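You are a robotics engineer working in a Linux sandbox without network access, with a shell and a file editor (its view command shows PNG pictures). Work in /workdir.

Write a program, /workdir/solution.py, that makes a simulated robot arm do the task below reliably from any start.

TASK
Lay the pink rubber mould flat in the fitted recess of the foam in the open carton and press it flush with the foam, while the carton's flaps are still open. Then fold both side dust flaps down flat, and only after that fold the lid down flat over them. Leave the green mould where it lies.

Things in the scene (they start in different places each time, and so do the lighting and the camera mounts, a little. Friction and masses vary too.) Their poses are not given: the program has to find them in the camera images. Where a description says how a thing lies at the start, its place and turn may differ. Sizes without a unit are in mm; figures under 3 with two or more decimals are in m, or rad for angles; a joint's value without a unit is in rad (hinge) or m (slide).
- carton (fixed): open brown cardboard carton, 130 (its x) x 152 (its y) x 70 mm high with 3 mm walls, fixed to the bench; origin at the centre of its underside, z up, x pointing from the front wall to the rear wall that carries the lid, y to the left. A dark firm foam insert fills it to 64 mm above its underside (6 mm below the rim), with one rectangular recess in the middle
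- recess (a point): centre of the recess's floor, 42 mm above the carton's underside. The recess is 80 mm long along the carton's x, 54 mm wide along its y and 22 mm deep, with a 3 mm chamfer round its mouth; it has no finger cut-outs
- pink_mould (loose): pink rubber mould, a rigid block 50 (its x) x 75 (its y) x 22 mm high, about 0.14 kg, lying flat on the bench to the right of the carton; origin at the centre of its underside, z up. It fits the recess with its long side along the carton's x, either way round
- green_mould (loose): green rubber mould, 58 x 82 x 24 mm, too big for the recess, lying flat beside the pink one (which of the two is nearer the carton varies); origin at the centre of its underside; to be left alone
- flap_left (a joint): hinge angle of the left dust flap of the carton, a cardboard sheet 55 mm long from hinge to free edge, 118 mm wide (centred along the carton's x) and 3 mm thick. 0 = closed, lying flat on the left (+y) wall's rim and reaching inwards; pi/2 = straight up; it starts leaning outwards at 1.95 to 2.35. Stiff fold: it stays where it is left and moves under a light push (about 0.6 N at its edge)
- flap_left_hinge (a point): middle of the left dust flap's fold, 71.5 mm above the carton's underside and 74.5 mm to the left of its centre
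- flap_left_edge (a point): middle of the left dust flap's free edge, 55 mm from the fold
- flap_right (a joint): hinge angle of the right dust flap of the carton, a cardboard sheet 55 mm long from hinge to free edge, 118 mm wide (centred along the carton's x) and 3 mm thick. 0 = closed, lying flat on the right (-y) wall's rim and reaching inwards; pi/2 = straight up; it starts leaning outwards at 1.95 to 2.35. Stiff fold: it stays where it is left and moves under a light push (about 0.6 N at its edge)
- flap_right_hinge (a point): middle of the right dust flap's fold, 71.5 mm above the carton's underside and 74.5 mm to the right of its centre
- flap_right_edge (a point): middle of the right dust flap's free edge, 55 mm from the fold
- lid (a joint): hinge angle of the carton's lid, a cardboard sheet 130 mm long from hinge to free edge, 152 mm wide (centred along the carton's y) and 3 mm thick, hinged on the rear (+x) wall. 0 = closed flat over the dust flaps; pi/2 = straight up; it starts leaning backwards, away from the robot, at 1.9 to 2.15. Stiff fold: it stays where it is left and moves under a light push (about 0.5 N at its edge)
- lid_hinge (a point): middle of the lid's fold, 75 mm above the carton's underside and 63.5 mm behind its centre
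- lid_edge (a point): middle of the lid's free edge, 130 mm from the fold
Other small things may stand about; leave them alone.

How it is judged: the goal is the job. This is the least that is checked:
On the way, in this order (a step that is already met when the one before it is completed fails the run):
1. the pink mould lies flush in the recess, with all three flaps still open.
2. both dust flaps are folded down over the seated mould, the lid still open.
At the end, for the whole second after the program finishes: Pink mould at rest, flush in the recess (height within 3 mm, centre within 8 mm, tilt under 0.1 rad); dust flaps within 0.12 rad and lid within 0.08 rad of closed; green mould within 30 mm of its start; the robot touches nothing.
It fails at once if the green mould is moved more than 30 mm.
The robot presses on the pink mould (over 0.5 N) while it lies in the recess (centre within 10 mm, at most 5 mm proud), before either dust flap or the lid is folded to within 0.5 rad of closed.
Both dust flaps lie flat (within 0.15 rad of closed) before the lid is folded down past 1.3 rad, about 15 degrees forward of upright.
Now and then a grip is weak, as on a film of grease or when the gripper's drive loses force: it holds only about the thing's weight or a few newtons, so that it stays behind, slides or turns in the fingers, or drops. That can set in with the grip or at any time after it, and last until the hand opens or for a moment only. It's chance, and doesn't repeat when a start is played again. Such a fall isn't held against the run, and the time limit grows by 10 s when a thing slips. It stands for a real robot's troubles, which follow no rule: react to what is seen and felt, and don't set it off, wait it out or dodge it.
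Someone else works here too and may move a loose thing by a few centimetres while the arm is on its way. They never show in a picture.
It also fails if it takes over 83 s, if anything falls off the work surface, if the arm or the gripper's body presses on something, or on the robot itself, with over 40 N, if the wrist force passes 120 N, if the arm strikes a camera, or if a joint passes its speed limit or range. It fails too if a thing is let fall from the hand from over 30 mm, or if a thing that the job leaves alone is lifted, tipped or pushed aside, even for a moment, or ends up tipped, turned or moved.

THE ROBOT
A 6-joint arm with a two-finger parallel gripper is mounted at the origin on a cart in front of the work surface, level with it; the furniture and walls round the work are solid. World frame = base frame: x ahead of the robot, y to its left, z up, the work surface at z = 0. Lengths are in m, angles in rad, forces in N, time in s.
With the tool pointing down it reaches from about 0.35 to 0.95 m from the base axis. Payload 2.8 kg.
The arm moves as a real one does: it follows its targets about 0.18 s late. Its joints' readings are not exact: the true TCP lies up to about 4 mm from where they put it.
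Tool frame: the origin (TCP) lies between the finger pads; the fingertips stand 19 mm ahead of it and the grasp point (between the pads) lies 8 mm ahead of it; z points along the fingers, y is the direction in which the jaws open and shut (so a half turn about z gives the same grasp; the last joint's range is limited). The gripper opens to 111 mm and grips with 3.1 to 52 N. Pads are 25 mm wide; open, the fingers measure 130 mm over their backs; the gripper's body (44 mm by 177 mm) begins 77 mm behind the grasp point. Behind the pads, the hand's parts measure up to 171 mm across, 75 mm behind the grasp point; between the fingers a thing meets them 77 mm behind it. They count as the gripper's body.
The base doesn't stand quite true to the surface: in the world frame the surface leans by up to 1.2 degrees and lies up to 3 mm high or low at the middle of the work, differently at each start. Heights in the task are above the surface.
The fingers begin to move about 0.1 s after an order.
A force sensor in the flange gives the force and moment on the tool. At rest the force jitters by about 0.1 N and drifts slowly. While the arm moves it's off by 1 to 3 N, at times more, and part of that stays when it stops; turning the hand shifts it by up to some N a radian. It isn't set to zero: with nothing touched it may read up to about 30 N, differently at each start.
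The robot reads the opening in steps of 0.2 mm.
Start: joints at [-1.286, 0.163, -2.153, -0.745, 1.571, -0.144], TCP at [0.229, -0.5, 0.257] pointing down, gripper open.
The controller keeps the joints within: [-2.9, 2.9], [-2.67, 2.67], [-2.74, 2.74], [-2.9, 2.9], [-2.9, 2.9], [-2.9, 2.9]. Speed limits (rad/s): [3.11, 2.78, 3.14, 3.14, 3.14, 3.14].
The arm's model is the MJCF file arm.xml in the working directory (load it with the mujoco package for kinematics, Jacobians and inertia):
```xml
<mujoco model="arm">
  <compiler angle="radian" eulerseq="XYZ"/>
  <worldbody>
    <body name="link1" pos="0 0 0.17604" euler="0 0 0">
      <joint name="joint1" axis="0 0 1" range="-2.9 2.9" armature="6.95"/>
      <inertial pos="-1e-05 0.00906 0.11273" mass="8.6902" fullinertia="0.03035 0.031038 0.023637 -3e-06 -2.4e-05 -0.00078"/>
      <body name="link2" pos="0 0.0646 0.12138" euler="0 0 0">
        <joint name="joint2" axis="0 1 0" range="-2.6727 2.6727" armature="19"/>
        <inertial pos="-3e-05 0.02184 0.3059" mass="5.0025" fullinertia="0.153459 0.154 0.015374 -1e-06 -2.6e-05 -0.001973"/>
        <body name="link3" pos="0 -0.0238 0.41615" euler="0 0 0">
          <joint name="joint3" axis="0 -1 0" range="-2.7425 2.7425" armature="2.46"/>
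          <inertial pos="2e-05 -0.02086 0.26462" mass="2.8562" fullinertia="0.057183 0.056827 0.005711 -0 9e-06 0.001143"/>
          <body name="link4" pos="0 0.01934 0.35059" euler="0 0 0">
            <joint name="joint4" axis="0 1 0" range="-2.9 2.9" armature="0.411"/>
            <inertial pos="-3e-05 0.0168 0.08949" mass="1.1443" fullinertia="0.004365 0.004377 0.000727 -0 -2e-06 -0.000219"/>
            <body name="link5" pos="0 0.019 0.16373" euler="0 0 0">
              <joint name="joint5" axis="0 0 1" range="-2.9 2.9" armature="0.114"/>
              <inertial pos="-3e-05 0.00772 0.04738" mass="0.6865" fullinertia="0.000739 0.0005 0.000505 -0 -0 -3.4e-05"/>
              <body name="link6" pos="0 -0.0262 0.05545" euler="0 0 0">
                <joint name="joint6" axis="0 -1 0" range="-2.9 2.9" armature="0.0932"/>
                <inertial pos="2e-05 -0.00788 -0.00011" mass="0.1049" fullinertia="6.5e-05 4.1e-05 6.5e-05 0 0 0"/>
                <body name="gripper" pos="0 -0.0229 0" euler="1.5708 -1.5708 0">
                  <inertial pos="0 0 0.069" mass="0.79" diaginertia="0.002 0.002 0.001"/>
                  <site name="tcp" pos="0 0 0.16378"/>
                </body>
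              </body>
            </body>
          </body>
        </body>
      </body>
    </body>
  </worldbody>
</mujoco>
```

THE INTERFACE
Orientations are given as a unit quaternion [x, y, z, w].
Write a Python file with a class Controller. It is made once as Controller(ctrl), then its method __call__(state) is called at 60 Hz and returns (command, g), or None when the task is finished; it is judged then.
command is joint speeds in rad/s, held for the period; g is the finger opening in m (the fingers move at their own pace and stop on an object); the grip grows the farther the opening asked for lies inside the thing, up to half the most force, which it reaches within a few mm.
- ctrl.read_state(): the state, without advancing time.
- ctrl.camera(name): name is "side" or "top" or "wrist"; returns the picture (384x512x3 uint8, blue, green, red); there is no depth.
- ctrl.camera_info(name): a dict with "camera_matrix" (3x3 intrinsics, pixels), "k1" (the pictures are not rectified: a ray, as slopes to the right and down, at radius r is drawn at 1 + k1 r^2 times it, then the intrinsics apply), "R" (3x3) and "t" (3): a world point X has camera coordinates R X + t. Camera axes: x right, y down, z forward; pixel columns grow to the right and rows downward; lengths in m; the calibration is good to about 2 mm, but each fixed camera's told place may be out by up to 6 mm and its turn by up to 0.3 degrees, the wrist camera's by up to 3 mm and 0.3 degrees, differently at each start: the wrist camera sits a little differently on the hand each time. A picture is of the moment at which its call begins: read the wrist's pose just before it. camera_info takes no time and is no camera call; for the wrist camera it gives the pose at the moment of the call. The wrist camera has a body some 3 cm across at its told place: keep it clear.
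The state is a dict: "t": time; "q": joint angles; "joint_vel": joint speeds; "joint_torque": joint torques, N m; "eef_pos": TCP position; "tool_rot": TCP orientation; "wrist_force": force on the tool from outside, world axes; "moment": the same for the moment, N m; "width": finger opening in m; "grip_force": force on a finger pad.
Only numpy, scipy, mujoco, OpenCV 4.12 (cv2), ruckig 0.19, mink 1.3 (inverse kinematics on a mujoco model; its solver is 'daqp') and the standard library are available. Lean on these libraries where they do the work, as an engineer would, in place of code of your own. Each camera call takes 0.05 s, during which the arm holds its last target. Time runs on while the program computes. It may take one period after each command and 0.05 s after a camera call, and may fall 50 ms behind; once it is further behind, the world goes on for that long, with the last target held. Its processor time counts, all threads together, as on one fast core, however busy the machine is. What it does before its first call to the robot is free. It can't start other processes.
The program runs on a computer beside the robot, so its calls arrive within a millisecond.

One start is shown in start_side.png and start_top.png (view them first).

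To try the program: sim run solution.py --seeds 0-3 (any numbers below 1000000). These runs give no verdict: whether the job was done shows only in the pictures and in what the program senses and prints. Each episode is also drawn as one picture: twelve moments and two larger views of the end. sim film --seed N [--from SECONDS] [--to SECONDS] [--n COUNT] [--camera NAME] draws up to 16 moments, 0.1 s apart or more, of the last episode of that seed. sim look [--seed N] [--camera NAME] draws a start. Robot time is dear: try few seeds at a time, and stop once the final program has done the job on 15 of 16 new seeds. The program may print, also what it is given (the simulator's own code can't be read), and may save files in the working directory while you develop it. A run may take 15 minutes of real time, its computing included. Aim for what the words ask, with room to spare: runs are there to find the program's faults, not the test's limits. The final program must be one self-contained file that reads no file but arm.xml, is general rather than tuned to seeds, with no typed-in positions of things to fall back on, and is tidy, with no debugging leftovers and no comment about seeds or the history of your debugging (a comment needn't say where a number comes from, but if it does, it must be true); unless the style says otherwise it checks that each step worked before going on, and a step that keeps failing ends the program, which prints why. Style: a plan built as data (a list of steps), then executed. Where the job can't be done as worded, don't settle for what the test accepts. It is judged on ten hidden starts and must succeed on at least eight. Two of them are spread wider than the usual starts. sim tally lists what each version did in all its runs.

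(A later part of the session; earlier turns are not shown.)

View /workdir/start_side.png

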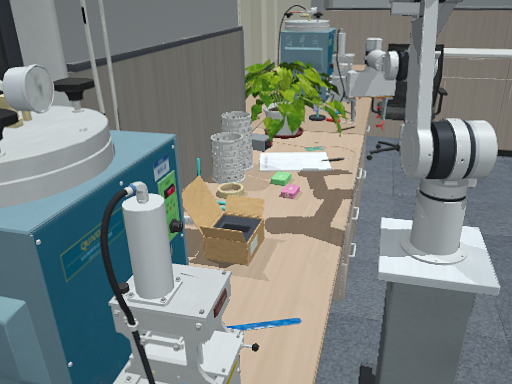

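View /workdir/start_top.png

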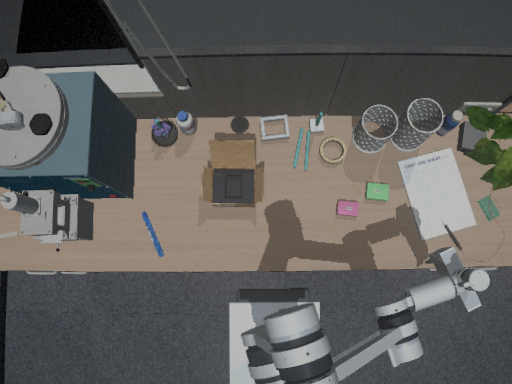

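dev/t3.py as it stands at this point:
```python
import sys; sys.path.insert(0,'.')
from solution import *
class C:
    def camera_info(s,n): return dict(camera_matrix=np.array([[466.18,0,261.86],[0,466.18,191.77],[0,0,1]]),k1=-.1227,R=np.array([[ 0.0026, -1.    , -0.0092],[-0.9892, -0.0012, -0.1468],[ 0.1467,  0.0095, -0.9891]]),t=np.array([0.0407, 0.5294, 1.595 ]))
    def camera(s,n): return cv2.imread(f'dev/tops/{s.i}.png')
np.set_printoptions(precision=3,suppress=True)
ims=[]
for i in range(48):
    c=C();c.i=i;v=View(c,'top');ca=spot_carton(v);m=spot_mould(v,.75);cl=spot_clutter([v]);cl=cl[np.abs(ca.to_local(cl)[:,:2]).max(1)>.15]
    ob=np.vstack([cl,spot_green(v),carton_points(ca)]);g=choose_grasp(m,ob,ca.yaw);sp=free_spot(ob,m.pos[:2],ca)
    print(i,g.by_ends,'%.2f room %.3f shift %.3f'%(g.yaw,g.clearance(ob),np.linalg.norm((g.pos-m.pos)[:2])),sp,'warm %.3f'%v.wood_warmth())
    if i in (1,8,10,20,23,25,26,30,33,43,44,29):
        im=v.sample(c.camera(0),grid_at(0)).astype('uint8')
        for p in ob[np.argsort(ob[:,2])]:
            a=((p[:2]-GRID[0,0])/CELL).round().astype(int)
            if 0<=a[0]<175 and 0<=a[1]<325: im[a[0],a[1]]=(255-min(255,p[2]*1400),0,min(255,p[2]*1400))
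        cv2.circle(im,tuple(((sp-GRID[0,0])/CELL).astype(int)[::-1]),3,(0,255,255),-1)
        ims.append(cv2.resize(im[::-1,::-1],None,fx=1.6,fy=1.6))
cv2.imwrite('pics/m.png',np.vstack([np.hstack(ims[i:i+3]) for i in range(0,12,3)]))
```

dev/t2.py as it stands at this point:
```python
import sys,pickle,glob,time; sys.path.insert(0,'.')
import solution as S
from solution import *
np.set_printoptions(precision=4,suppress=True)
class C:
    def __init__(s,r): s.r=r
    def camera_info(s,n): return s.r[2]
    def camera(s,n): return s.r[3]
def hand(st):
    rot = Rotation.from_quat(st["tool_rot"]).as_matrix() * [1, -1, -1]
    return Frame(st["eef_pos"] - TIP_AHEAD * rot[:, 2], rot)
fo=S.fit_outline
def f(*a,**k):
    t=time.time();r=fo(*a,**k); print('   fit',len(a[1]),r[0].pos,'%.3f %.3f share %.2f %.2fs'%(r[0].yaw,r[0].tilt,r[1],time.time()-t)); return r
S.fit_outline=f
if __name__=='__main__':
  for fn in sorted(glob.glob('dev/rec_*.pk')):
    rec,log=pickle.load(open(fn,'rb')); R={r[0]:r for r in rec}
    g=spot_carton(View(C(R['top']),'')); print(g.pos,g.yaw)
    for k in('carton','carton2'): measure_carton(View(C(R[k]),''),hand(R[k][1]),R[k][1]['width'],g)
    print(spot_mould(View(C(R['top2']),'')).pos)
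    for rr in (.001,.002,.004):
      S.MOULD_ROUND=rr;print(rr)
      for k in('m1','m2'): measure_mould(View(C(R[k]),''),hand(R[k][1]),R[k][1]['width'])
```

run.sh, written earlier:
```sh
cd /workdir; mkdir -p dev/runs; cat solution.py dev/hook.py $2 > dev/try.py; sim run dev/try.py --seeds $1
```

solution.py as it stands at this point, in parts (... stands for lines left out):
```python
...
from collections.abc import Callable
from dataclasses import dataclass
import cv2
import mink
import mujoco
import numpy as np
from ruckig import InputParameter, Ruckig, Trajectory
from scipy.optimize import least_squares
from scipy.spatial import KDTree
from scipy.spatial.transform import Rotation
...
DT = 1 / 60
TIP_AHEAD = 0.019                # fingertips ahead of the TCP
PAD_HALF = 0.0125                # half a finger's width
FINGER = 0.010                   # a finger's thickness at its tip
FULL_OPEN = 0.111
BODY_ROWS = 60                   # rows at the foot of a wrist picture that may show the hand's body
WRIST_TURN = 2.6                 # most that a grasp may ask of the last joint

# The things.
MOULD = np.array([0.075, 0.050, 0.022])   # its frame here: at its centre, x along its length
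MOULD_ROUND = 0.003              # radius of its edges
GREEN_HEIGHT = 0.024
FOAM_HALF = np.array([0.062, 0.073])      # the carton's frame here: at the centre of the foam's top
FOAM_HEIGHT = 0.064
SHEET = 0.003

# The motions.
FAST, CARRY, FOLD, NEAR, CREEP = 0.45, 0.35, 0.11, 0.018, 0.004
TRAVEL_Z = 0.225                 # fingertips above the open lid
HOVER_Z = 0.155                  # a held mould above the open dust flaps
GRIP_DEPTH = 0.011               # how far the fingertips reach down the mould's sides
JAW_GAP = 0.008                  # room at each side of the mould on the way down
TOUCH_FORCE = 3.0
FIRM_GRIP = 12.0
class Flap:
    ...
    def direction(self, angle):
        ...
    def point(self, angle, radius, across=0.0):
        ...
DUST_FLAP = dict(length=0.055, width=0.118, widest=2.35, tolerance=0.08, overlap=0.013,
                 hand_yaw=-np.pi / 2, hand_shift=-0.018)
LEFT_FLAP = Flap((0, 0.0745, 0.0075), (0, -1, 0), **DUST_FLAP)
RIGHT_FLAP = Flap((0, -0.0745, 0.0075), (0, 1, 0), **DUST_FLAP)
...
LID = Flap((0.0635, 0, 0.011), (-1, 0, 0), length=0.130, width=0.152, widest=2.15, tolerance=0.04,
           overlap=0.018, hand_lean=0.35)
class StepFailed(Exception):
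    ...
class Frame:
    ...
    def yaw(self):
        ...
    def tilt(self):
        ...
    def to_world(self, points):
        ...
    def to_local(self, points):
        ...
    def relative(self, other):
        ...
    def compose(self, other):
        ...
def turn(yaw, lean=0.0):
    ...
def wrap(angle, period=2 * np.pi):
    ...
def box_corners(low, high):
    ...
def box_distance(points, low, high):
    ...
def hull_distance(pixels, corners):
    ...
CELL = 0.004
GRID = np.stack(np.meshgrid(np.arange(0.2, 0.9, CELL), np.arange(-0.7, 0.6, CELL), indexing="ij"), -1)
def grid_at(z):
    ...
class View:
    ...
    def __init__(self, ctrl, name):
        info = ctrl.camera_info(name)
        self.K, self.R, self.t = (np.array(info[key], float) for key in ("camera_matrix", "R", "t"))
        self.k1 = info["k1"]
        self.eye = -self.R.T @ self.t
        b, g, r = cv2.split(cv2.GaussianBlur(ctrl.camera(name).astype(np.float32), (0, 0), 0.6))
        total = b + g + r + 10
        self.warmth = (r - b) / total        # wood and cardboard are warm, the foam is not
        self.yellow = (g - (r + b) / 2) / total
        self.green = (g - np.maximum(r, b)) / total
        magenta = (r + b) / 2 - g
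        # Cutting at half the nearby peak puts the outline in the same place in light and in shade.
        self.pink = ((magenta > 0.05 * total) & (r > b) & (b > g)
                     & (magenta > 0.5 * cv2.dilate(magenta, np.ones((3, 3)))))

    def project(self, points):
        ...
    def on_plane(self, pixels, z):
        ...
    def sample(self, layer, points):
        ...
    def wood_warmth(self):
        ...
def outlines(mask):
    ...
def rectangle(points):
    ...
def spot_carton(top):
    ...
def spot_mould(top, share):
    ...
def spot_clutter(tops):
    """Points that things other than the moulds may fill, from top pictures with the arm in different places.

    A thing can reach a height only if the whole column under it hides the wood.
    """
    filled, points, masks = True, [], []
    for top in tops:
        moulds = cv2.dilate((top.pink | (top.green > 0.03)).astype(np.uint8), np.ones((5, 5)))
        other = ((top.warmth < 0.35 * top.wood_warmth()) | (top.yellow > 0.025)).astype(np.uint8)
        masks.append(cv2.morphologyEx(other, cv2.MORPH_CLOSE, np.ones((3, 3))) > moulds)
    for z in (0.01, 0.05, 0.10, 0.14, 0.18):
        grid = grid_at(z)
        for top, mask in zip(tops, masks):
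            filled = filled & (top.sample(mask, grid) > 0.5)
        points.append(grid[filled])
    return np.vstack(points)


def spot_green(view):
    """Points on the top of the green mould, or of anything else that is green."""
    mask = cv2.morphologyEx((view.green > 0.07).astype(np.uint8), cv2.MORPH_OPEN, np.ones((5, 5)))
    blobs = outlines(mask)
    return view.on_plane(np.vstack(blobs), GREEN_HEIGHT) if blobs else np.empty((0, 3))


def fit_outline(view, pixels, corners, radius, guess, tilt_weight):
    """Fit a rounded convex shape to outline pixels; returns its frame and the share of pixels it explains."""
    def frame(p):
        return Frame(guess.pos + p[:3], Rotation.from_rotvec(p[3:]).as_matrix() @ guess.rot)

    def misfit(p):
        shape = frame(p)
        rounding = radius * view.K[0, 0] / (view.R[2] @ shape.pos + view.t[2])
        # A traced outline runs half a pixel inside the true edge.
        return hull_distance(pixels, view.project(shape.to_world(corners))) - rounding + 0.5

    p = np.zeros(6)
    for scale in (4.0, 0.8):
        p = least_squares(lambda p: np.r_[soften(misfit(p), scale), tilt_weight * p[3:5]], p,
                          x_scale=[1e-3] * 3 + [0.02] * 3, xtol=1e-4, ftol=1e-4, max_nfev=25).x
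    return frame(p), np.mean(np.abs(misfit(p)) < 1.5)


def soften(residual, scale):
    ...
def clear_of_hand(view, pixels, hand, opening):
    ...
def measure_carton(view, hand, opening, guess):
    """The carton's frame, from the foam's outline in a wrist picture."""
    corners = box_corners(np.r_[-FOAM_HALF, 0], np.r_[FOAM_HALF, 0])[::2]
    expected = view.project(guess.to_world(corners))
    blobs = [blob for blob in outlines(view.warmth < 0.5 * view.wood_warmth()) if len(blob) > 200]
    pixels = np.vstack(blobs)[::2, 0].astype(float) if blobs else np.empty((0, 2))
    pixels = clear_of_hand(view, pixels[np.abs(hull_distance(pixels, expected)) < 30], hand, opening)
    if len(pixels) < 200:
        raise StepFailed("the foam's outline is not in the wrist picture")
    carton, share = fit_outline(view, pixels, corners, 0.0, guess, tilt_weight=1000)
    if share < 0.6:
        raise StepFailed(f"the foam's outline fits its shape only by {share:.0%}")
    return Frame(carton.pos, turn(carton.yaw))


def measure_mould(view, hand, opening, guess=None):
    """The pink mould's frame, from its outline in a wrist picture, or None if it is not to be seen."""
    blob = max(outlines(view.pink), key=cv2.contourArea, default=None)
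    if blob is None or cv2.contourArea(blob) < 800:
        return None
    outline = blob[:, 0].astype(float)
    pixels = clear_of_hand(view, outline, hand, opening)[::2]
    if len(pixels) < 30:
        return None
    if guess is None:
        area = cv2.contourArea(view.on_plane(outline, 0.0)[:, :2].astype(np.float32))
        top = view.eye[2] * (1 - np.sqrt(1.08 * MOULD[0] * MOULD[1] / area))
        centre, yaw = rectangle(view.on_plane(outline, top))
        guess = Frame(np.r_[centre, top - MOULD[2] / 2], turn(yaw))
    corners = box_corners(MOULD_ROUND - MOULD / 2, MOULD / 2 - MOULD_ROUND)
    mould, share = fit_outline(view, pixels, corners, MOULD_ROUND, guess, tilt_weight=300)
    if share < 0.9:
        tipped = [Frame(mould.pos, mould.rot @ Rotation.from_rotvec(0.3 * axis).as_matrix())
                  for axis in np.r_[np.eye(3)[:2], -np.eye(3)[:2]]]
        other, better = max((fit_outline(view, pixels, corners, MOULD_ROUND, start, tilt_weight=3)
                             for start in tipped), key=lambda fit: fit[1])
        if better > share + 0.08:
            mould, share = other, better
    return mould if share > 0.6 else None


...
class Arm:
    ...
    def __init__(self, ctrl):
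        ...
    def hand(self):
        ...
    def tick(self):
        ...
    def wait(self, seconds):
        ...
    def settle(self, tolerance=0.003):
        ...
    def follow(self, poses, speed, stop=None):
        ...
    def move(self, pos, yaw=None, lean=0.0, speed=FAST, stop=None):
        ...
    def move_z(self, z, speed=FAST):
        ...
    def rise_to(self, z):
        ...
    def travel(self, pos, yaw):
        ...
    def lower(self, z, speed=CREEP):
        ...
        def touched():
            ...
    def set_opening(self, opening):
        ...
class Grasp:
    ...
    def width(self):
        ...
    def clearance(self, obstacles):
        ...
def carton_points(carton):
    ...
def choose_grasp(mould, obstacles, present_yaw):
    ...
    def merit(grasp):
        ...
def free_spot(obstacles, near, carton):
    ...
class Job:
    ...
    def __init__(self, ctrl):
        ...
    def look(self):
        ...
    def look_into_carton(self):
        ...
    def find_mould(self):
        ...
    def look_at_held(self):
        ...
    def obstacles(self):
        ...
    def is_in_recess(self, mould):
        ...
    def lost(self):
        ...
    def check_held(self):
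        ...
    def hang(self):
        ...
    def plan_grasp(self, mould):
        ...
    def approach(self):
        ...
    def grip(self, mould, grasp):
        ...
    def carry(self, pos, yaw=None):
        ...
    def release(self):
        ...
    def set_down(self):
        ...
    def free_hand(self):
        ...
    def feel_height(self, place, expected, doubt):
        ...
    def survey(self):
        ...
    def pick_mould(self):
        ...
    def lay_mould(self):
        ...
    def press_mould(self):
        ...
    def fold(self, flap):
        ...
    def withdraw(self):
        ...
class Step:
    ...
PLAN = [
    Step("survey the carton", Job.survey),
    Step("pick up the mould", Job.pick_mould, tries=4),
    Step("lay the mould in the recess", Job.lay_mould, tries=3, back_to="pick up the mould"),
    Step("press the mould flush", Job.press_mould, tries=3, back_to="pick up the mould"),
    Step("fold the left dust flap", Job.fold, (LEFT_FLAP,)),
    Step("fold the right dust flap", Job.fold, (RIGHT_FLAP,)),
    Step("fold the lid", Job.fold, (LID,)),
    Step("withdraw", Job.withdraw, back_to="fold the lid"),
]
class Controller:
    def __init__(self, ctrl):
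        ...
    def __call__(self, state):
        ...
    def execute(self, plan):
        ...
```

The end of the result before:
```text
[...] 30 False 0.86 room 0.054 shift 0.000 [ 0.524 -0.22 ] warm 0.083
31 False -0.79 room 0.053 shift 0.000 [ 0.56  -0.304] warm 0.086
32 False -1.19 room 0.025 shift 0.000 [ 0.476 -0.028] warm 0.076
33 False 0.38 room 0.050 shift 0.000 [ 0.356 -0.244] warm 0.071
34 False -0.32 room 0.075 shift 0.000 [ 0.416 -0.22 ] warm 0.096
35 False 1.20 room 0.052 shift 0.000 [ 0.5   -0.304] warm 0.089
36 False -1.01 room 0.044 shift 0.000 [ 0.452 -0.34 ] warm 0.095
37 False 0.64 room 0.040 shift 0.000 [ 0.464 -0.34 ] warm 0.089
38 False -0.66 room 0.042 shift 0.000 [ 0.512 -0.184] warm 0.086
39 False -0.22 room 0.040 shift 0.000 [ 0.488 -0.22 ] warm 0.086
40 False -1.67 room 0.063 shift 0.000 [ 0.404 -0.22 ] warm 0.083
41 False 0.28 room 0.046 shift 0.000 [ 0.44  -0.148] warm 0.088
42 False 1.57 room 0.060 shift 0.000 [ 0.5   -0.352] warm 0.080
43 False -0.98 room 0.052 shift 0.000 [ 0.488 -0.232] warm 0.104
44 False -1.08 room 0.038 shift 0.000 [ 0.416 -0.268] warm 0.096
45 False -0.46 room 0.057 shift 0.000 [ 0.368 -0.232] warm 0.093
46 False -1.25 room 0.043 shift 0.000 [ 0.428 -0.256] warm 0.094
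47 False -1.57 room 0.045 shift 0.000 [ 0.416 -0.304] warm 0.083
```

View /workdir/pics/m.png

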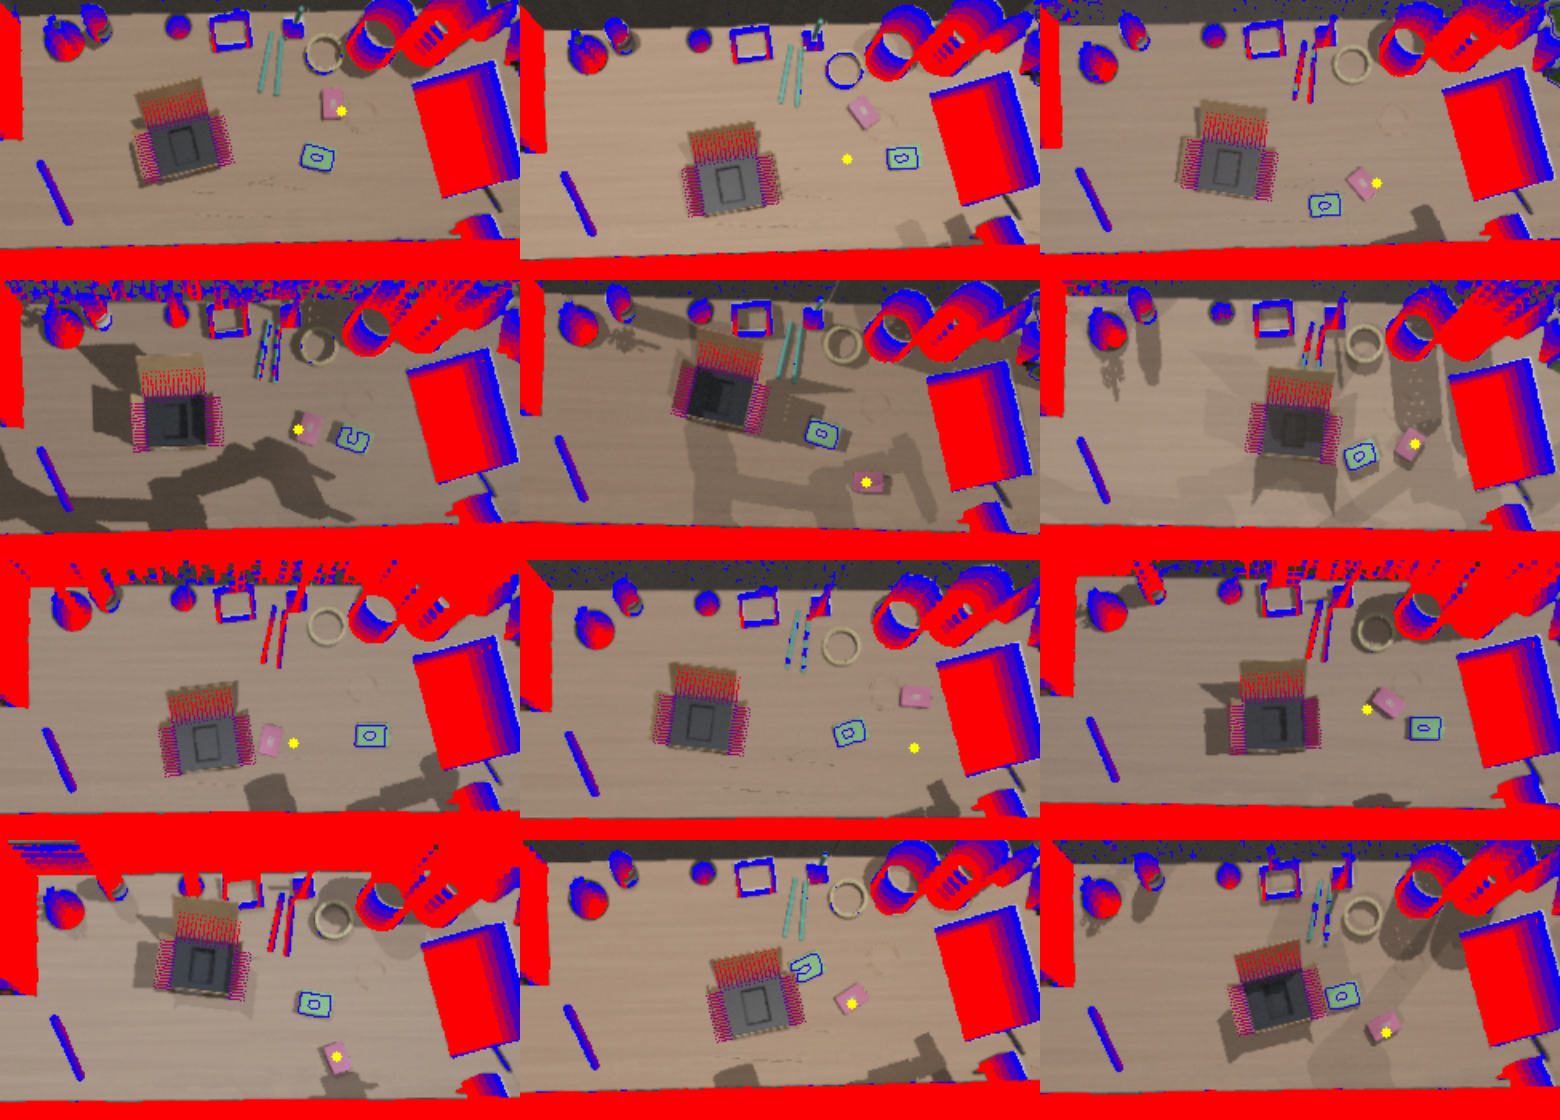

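```bash
cd /workdir; cat > dev/ed2.py <<'E'
exec(open('dev/ed1.py').read().split('rep("0.45')[0])
rep("cv2.dilate((top.pink | (top.green > 0.03)).astype(np.uint8), np.ones((5, 5)))","cv2.dilate((top.pink | top.green).astype(np.uint8), np.ones((5, 5)))")
rep("        self.green = (g - np.maximum(r, b)) / total\n","        self.green = g - np.maximum(r, b) > 0.07 * total\n")
rep("(view.green > 0.07).astype","view.green.astype")
rep("""        other = ((top.warmth < 0.35 * top.wood_warmth()) | (top.yellow > 0.025)).astype(np.uint8)
        masks.append(cv2.morphologyEx(other, cv2""","""        wood = top.warmth > 0.35 * top.wood_warmth()
        other = (~wood | (top.yellow > np.median(top.yellow[wood]) + 0.014)).astype(np.uint8)
        masks.append(cv2.morphologyEx(other, cv2""")
open('solution.py','w').write(s)
E
python dev/ed2.py; python dev/t3.py | awk '$2=="True" || $5<0.015 || $7>0'; bash dev/run.sh 25-26
```

View /workdir/pics/m.png

```text
1 False 0.00 room 0.011 shift 0.000 [ 0.62  -0.268] warm 0.102
8 False -2.50 room 0.012 shift 0.000 [ 0.5  -0.22] warm 0.103
11 False -1.57 room 0.001 shift 0.015 [ 0.428 -0.172] warm 0.088
15 False 1.33 room 0.009 shift 0.015 [ 0.512 -0.172] warm 0.085
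16 False -0.86 room 0.016 shift 0.015 [ 0.476 -0.388] warm 0.085
26 True 1.33 room 0.008 shift 0.008 [ 0.44  -0.136] warm 0.079
seed 25: ran (47.56 s, 0.47 s of it while the program computed)
  peaks (forces smoothed over 0.04 s; joint_speed as a share of its limit): {'wrist_N': 11.41, 'joint_speed': 0.63}
  printed:
      2.9 fit 1 [ 0.494  -0.0615  0.0649] yaw -0.060 tilt 0.000 share 1.00
      5.8 fit 4 [ 0.471  -0.3582  0.0174] yaw -0.532 tilt 0.000 share 0.95
      7.2 fit 5 [ 0.4709 -0.359   0.0174] yaw -0.535 tilt 0.001 share 0.91
      9.4 lower 0.0344..0.0174 None F [ 0.3  0.1 -2. ]
      9.8 fit 6 [ 0.4713 -0.3581  0.017 ] yaw -0.534 tilt 0.004 share 0.82
          in hand [-0.0006  0.0013 -0.0008] 0.001 0.002 w 0.0504 f 26.0
     10.7 fit 7 [ 0.4728 -0.3594  0.0371] yaw -0.535 tilt 0.009 share 0.81
          in hand [-0.0002  0.0013 -0.0003] 0.001 0.004 w 0.0504 f 26.0
     14.0 fit 8 [ 0.4948 -0.0605  0.1002] yaw -0.057 tilt 0.008 share 0.82
          in hand [-0.0001  0.0012 -0.0022] 0.002 0.005 w 0.0502 f 26.0
     18.9 lower 0.0823..0.0579 0.0665 F [-6.4  2.1 11.1]
     20.4 fit 9 [ 0.4932 -0.0596  0.0593] yaw -0.060 tilt 0.001 share 1.00
     24.8 lower 0.0743..0.0596 0.0663 F [-4.2  1.   8.1]
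     31.5 lower 0.0794..0.0715 0.0751 F [-3.8  0.4  7.1]
     37.2 lower 0.0794..0.0715 0.0757 F [-2.8  1.7  6.9]
     45.2 lower 0.0830..0.0750 0.0791 F [-1.  -0.4  6.2]
    done: the mould is packed and the carton is closed
    saved 1
seed 26: ran (58.8 s, 0.32 s of it while the program computed)
  peaks (forces smoothed over 0.04 s; joint_speed as a share of its limit): {'wrist_N': 17.77, 'joint_speed': 0.65}
  printed:
      3.1 fit 1 [0.4245 0.0606 0.063 ] yaw 0.108 tilt 0.000 share 1.00
      6.1 fit 4 [ 0.436  -0.1018  0.009 ] yaw -0.223 tilt 0.000 share 1.00
      7.6 fit 5 [ 0.4366 -0.1013  0.0108] yaw -0.220 tilt 0.000 share 0.99
      9.6 lower 0.0278..0.0108 None F [-0.8 -0.1 -1.1]
     10.1 fit 6 [ 0.4367 -0.1007  0.0125] yaw -0.218 tilt 0.001 share 0.94
          in hand [0.0006 0.0006 0.0014] -1.570 0.002 w 0.0745 f 26.0
     10.9 fit 7 [ 0.4382 -0.1014  0.0322] yaw -0.217 tilt 0.003 share 0.94
          in hand [0.0006 0.0005 0.0014] -1.568 0.004 w 0.0745 f 26.0
     15.1 lower 0.0207..0.0007 0.0116 F [-3.9  0.7 15. ]
     16.9 fit 9 [ 0.4397 -0.1611  0.0093] yaw -0.219 tilt 0.000 share 1.00
     18.7 fit 10 [ 0.4384 -0.1566  0.0128] yaw -0.218 tilt 0.000 share 0.92
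     20.1 fit 11 [ 0.4391 -0.1572  0.0132] yaw -0.219 tilt 0.001 share 0.90
     22.2 lower 0.0302..0.0132 None F [ 0.3  0.8 -1.7]
     22.6 fit 12 [ 0.4393 -0.1571  0.0133] yaw -0.222 tilt 0.002 share 0.82
          in hand [-0.0004  0.     -0.0002] -0.004 0.001 w 0.0502 f 26.0
     23.4 fit 13 [ 0.4407 -0.1578  0.0329] yaw -0.222 tilt 0.008 share 0.82
          in hand [-0.0004  0.     -0.0002] -0.004 0.002 w 0.0502 f 26.0
     26.2 fit 14 [0.4259 0.06   0.1014] yaw 0.105 tilt 0.007 share 0.81
          in hand [-0.      0.      0.0004] -0.003 0.003 w 0.0502 f 26.0
     30.2 lower 0.0777..0.0560 0.0627 F [-11.6   1.3  16.7]
     31.8 fit 15 [0.424  0.0602 0.0552] yaw 0.111 tilt 0.001 share 1.00
     36.0 lower 0.0702..0.0562 0.0626 F [-5.8  0.  10.9]
     42.6 lower 0.0757..0.0677 0.0713 F [-2.7 -1.4  7.6]
     48.3 lower 0.0757..0.0677 0.0719 F [0.8 0.1 5.7]
     56.5 lower 0.0792..0.0712 0.075 F [-2.4 -0.6  7.4]
    done: the mould is packed and the carton is closed
    saved 2
seed 25 drawn, picture: /workdir/pics/film_6_25.png
seed 26 drawn, picture: /workdir/pics/film_6_26.png
2 run
```

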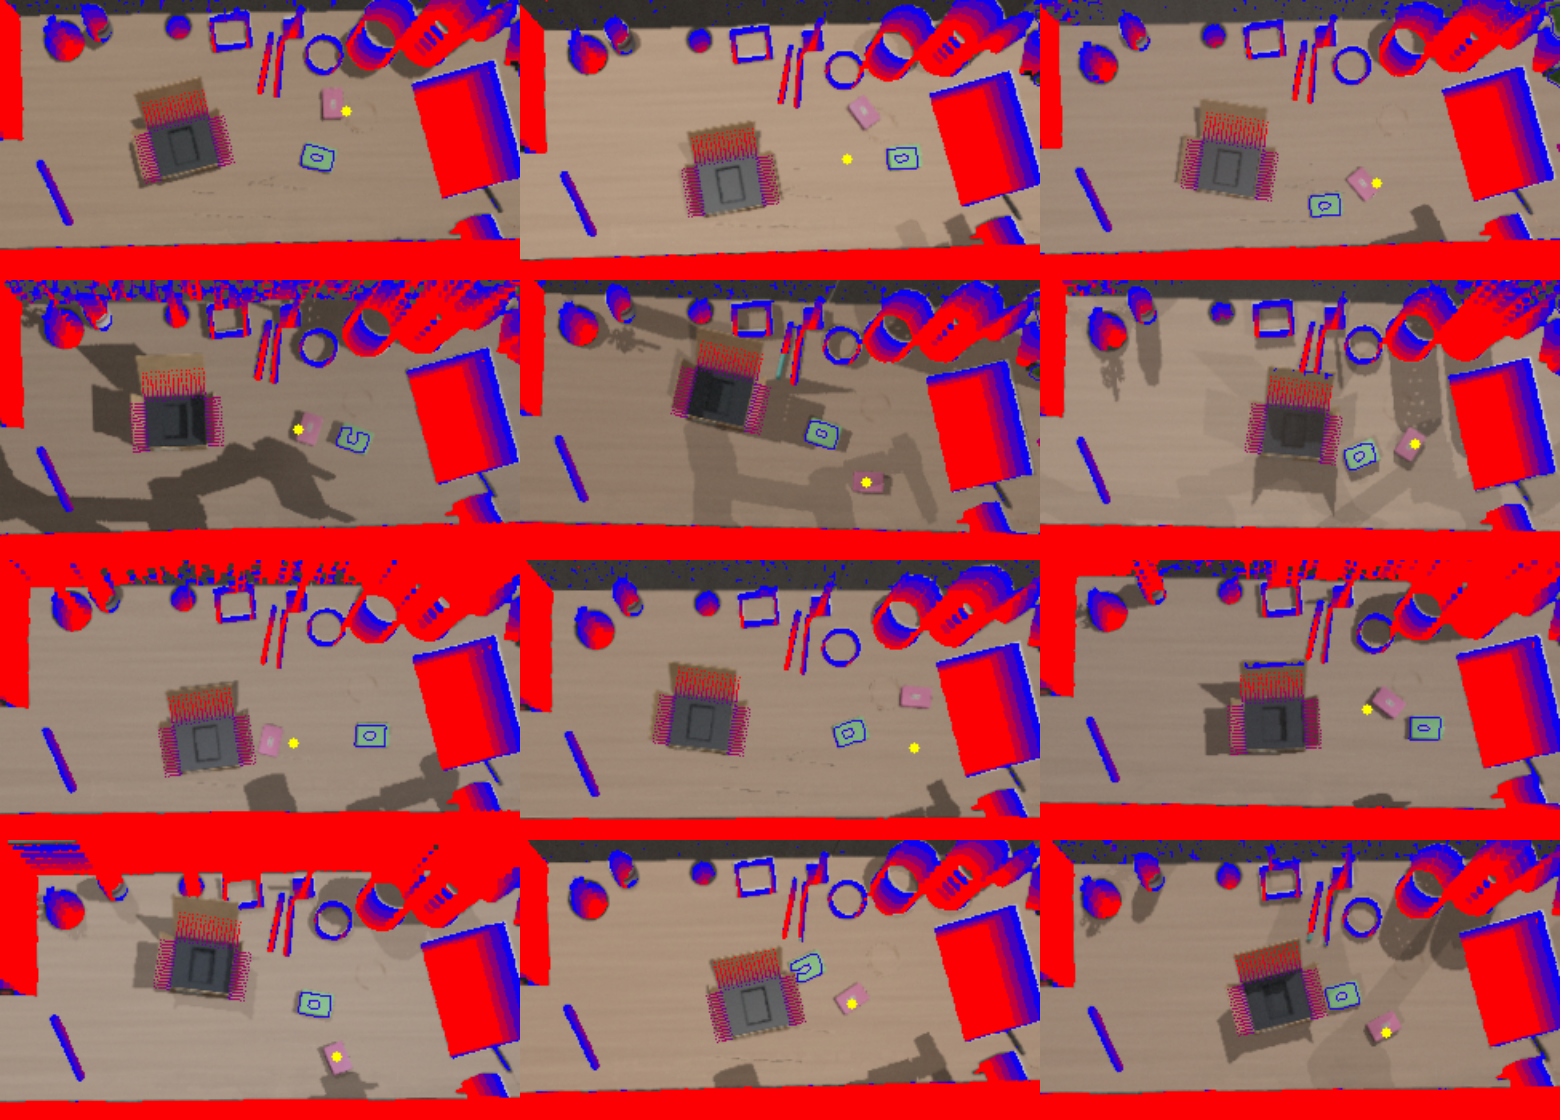

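```bash
cd /workdir; cat > dev/t4.py <<'E'
import sys,pickle; sys.path.insert(0,'.'); sys.path.insert(0,'dev')
from t2 import C,hand,fo
import solution as S
from solution import *
S.fit_outline=fo
D={0:(9,.0688,[4,5,6]),1:(9,.0663,[4,5,6]),2:(15,.0626,[10,11,12])}
for r,ch in [(.003,0),(.001,0),(0,0),(0,.002),(.001,.0015),(.001,.002),(.0015,.001)]:
    h=MOULD/2-r
    c=np.vstack([box_corners(-h+d,h-d) for d in (np.array([ch+1e-5,0,0]),np.array([0,ch+1e-5,0]))])
    def f(view,px,corners,radius,guess,tilt_weight):
        o=fo(view,px,c,r,guess,tilt_weight); f.s=max(f.s,o[1]); return o
    S.fit_outline=f; out=''
    for n,(i,z,o) in D.items():
        rec,_=pickle.load(open(f'dev/runs/{n}.pk','rb')); m=None; out+=' | '
        for k in o+[i]:
            f.s=0; m=measure_mould(View(C(rec[k]),''),hand(rec[k][1]),rec[k][1]['width'],m if k!=i else None)
            out+=' %.1f(%.2f)'%(1e3*(m.pos[2]+(.011-z if k==i else 0)),f.s)
    print(r,ch,out)
E
python dev/t4.py
```

View /workdir/pics/film_6_26.png

```text
0.003 0  |  13.3(0.94) 12.5(0.91) 12.5(0.83) 3.3(1.00) |  17.4(0.95) 17.4(0.91) 17.0(0.84) 4.0(1.00) |  12.8(0.92) 13.2(0.90) 13.3(0.83) 3.6(1.00)
0.001 0  |  10.7(0.93) 9.7(0.89) 9.6(0.81) 0.9(0.99) |  14.9(0.94) 14.7(0.90) 14.2(0.81) 1.6(0.98) |  10.1(0.92) 10.4(0.89) 10.4(0.80) 1.2(1.00)
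0 0  |  9.3(0.93) 8.3(0.89) 8.2(0.80) -0.4(0.99) |  13.6(0.94) 13.3(0.88) 12.8(0.80) 0.2(0.98) |  8.7(0.92) 9.0(0.88) 9.0(0.79) -0.2(1.00)
0 0.002  |  9.3(0.94) 8.3(0.92) 8.3(0.86) -0.5(1.00) |  13.6(0.95) 13.3(0.91) 12.9(0.86) 0.2(1.00) |  8.8(0.94) 9.0(0.92) 9.0(0.86) -0.2(1.00)
0.001 0.0015  |  10.7(0.94) 9.8(0.92) 9.7(0.86) 0.8(1.00) |  14.9(0.95) 14.7(0.91) 14.3(0.86) 1.5(1.00) |  10.2(0.94) 10.4(0.91) 10.5(0.86) 1.1(1.00)
0.001 0.002  |  10.9(0.94) 9.9(0.92) 9.9(0.86) 1.0(1.00) |  15.1(0.95) 14.9(0.91) 14.5(0.86) 1.5(1.00) |  10.2(0.94) 10.5(0.92) 10.6(0.86) 1.2(1.00)
0.0015 0.001  |  11.3(0.94) 10.4(0.92) 10.4(0.85) 1.5(1.00) |  15.5(0.95) 15.4(0.91) 14.9(0.86) 2.2(1.00) |  10.8(0.94) 11.1(0.91) 11.2(0.84) 1.8(1.00)
```

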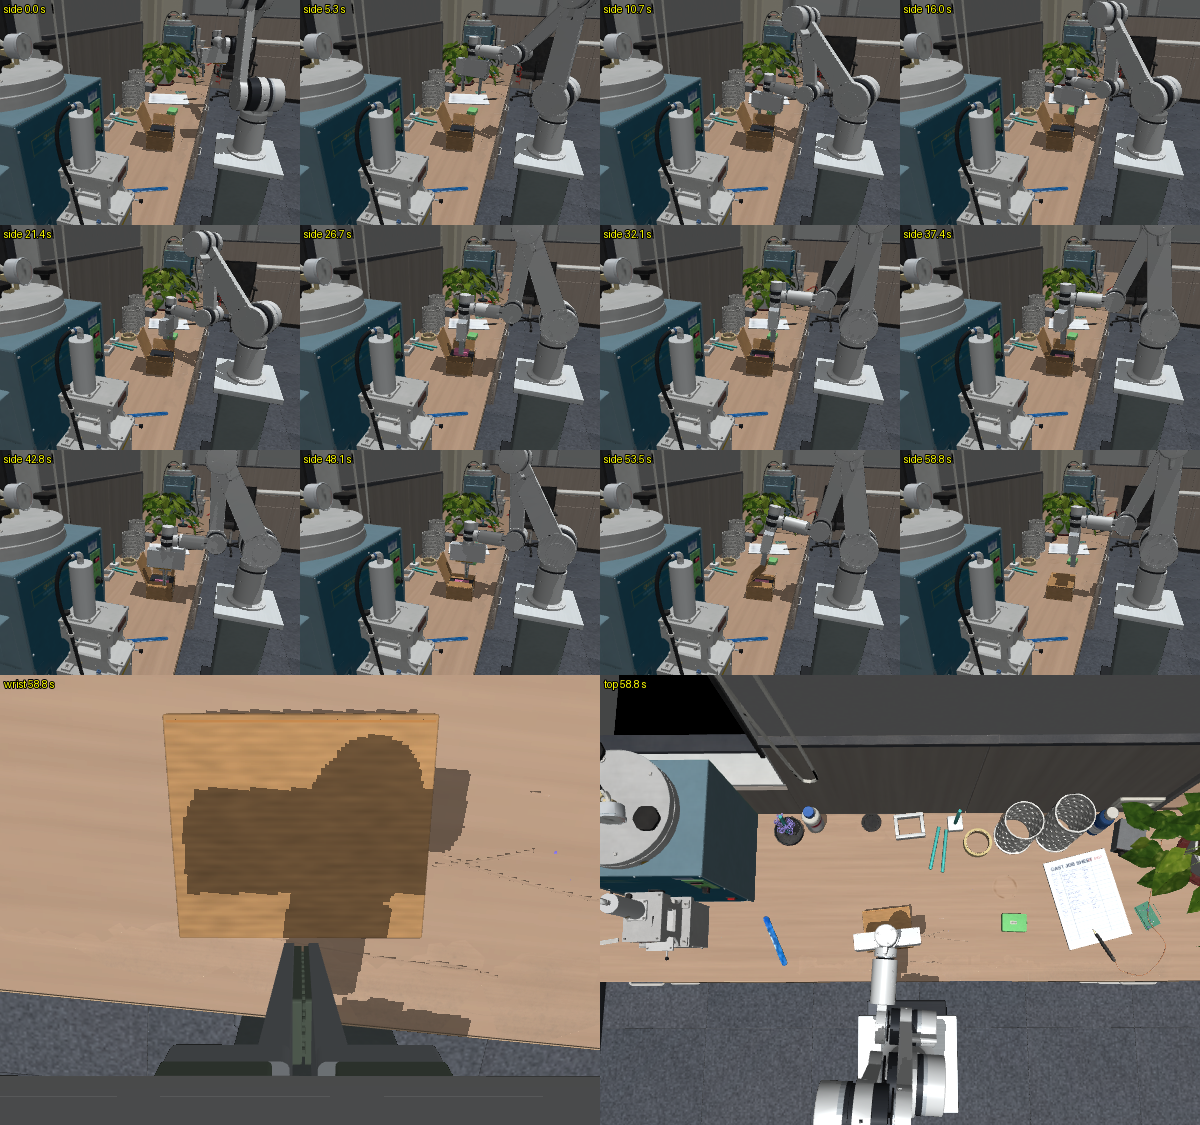

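```bash
cd /workdir; cat > dev/ed3.py <<'E'
exec(open('dev/ed1.py').read().split('rep("0.45')[0])
rep("MOULD_ROUND = 0.003              # radius of its edges","MOULD_CORNER = 0.002             # how much its upright corners are cut back")
rep("def fit_outline(view, pixels, corners, radius, guess","def fit_outline(view, pixels, corners, guess")
rep("Fit a rounded convex","Fit a convex")
rep('''        shape = frame(p)
        rounding = radius * view.K[0, 0] / (view.R[2] @ shape.pos + view.t[2])
''','')
rep("shape.to_world(corners))) - rounding + 0.5","frame(p).to_world(corners))) + 0.5")
rep("corners, 0.0, guess","corners, guess")
rep("    corners = box_corners(MOULD_ROUND - MOULD / 2, MOULD / 2 - MOULD_ROUND)\n","    corners = np.vstack([box_corners(cut - MOULD / 2, MOULD / 2 - cut) for cut in MOULD_CORNER * np.eye(3)[:2]])\n")
s=s.replace("corners, MOULD_ROUND, ","corners, ")
open('solution.py','w').write(s)
E
python dev/ed3.py; bash dev/run.sh 8-13 | grep -v " fit \|in hand"
```

```text
seed 8: ran (48.8 s, 0.37 s of it while the program computed)
  peaks (forces smoothed over 0.04 s; joint_speed as a share of its limit): {'wrist_N': 23.76, 'joint_speed': 0.65}; upsets: ['pink_mould was moved 16 mm at 6.6 s']
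  printed:
     10.6 lower 0.0258..0.0088 None F [ 1.1 -1.1 -0.6]
     21.0 lower 0.0796..0.0578 0.065 F [-15.4   0.1  21.6]
     26.0 lower 0.0690..0.0619 0.065 F [-4.5  0.4  9.7]
     32.5 lower 0.0780..0.0700 0.074 F [-2.7 -1.2  7.5]
     38.2 lower 0.0780..0.0700 0.074 F [-3.4  1.9  8.4]
     46.3 lower 0.0815..0.0735 0.0775 F [-1.8 -0.1  6.6]
    done: the mould is packed and the carton is closed
    saved 4
seed 9: ran (68.03 s, 3.66 s of it while the program computed)
  peaks (forces smoothed over 0.04 s; joint_speed as a share of its limit): {'wrist_N': 15.27, 'joint_speed': 0.62}; upsets: ['pink_mould was moved 22 mm at 6.1 s']
  printed:
     10.6 lower 0.0260..0.0090 None F [-0.7 -0.2 -1.7]
    lay the mould in the recess: the mould is not seen to sit in the hand
     20.4 lower 0.0262..0.0062 0.0096 F [-0.7 -0.7 10.9]
     26.3 lower 0.0247..0.0077 None F [-1.   0.6 -1.3]
     34.0 lower 0.0748..0.0565 0.0634 F [-8.7 -1.6 13.6]
    press the mould flush: the mould is not seen in the recess
    pick up the mould: the wrist camera does not see the mould lying flat
    pick up the mould: the wrist camera does not see the mould lying flat
    pick up the mould: the wrist camera does not see the mould lying flat
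    pick up the mould: the wrist camera does not see the mould lying flat
    stopped: 'pick up the mould' failed 4 times
    saved 6
seed 10: ran (45.66 s, 0.26 s of it while the program computed)
  peaks (forces smoothed over 0.04 s; joint_speed as a share of its limit): {'wrist_N': 16.4, 'joint_speed': 0.63}
  printed:
      9.8 lower 0.0232..0.0062 None F [-2.  -0.2 -0.1]
     18.2 lower 0.0773..0.0584 0.0678 F [-9.7 -2.  14.8]
     23.1 lower 0.0718..0.0648 0.0677 F [-6.6 -0.2 10.5]
     29.5 lower 0.0808..0.0728 0.0771 F [-3.9 -1.9  7.3]
     35.3 lower 0.0808..0.0728 0.0765 F [-3.2  1.3  6. ]
     43.3 lower 0.0843..0.0763 0.0806 F [-2.4  0.1  6. ]
    done: the mould is packed and the carton is closed
    saved 3
seed 11: ran (65.79 s, 0.49 s of it while the program computed)
  peaks (forces smoothed over 0.04 s; joint_speed as a share of its limit): {'wrist_N': 17.9, 'joint_speed': 0.63}
  printed:
     10.9 lower 0.0232..0.0062 None F [-1.4 -0.1  0.7]
     17.2 lower 0.0178..-0.0022 0.0045 F [-0.4  1.1  4.2]
     24.3 lower 0.0215..0.0045 None F [-0.4 -0.7 -1.6]
     32.8 lower 0.0701..0.0516 0.0616 F [-10.7   0.7  16.6]
    lay the mould in the recess: the mould was not felt to enter the recess
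     39.7 lower 0.0666..0.0516 0.0615 F [-10.7  -1.2  14.2]
     42.8 lower 0.0655..0.0585 0.0616 F [-3.7  0.5  9.1]
     49.4 lower 0.0745..0.0665 0.0702 F [1.2 0.1 4.5]
     55.1 lower 0.0745..0.0665 0.0704 F [-4.   1.9  8.1]
     63.3 lower 0.0780..0.0700 0.0735 F [-2.7 -0.2  6.3]
    done: the mould is packed and the carton is closed
    saved 5
seed 12: ran (48.22 s, 0.27 s of it while the program computed)
  peaks (forces smoothed over 0.04 s; joint_speed as a share of its limit): {'wrist_N': 13.79, 'joint_speed': 0.62}
  printed:
      9.8 lower 0.0326..0.0156 None F [ 0.5  0.2 -1.5]
     19.2 lower 0.0826..0.0615 0.0674 F [-8.5  0.5 12.5]
     24.5 lower 0.0715..0.0642 0.0672 F [-3.3  0.5  6.6]
     31.5 lower 0.0803..0.0724 0.0755 F [-3.6 -0.1  6.8]
     37.4 lower 0.0803..0.0724 0.0761 F [-2.6  1.6  6.6]
     45.9 lower 0.0838..0.0759 0.0789 F [-4.1  0.3  7.8]
    done: the mould is packed and the carton is closed
    saved 7
seed 13: ran (55.96 s, 0.53 s of it while the program computed)
  peaks (forces smoothed over 0.04 s; joint_speed as a share of its limit): {'wrist_N': 8.66, 'joint_speed': 0.61}; upsets: ['pink_mould was moved 32 mm at 5.9 s']
  printed:
     10.8 lower 0.0262..0.0092 None F [-0.8  0.3 -1.8]
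    pick up the mould: the mould slipped out of the hand
     17.8 lower 0.0260..0.0090 None F [ 0.5 -0.9 -0.9]
     27.6 lower 0.0809..0.0601 0.0668 F [-3.2 -1.2 10. ]
     32.8 lower 0.0708..0.0638 0.0667 F [-1.7 -0.9  6.5]
     39.6 lower 0.0798..0.0718 0.0761 F [ 0.  -1.   5.9]
     45.6 lower 0.0798..0.0718 0.0755 F [-3.2  0.4  6.5]
     53.6 lower 0.0833..0.0753 0.0795 F [-0.5  0.5  5.5]
    done: the mould is packed and the carton is closed
    saved 8
seed 8 drawn, picture: /workdir/pics/film_12_8.png
seed 9 drawn, picture: /workdir/pics/film_12_9.png
seed 10 drawn, picture: /workdir/pics/film_12_10.png
seed 11 drawn, picture: /workdir/pics/film_12_11.png
seed 12 drawn, picture: /workdir/pics/film_12_12.png
seed 13 drawn, picture: /workdir/pics/film_12_13.png
6 run
```

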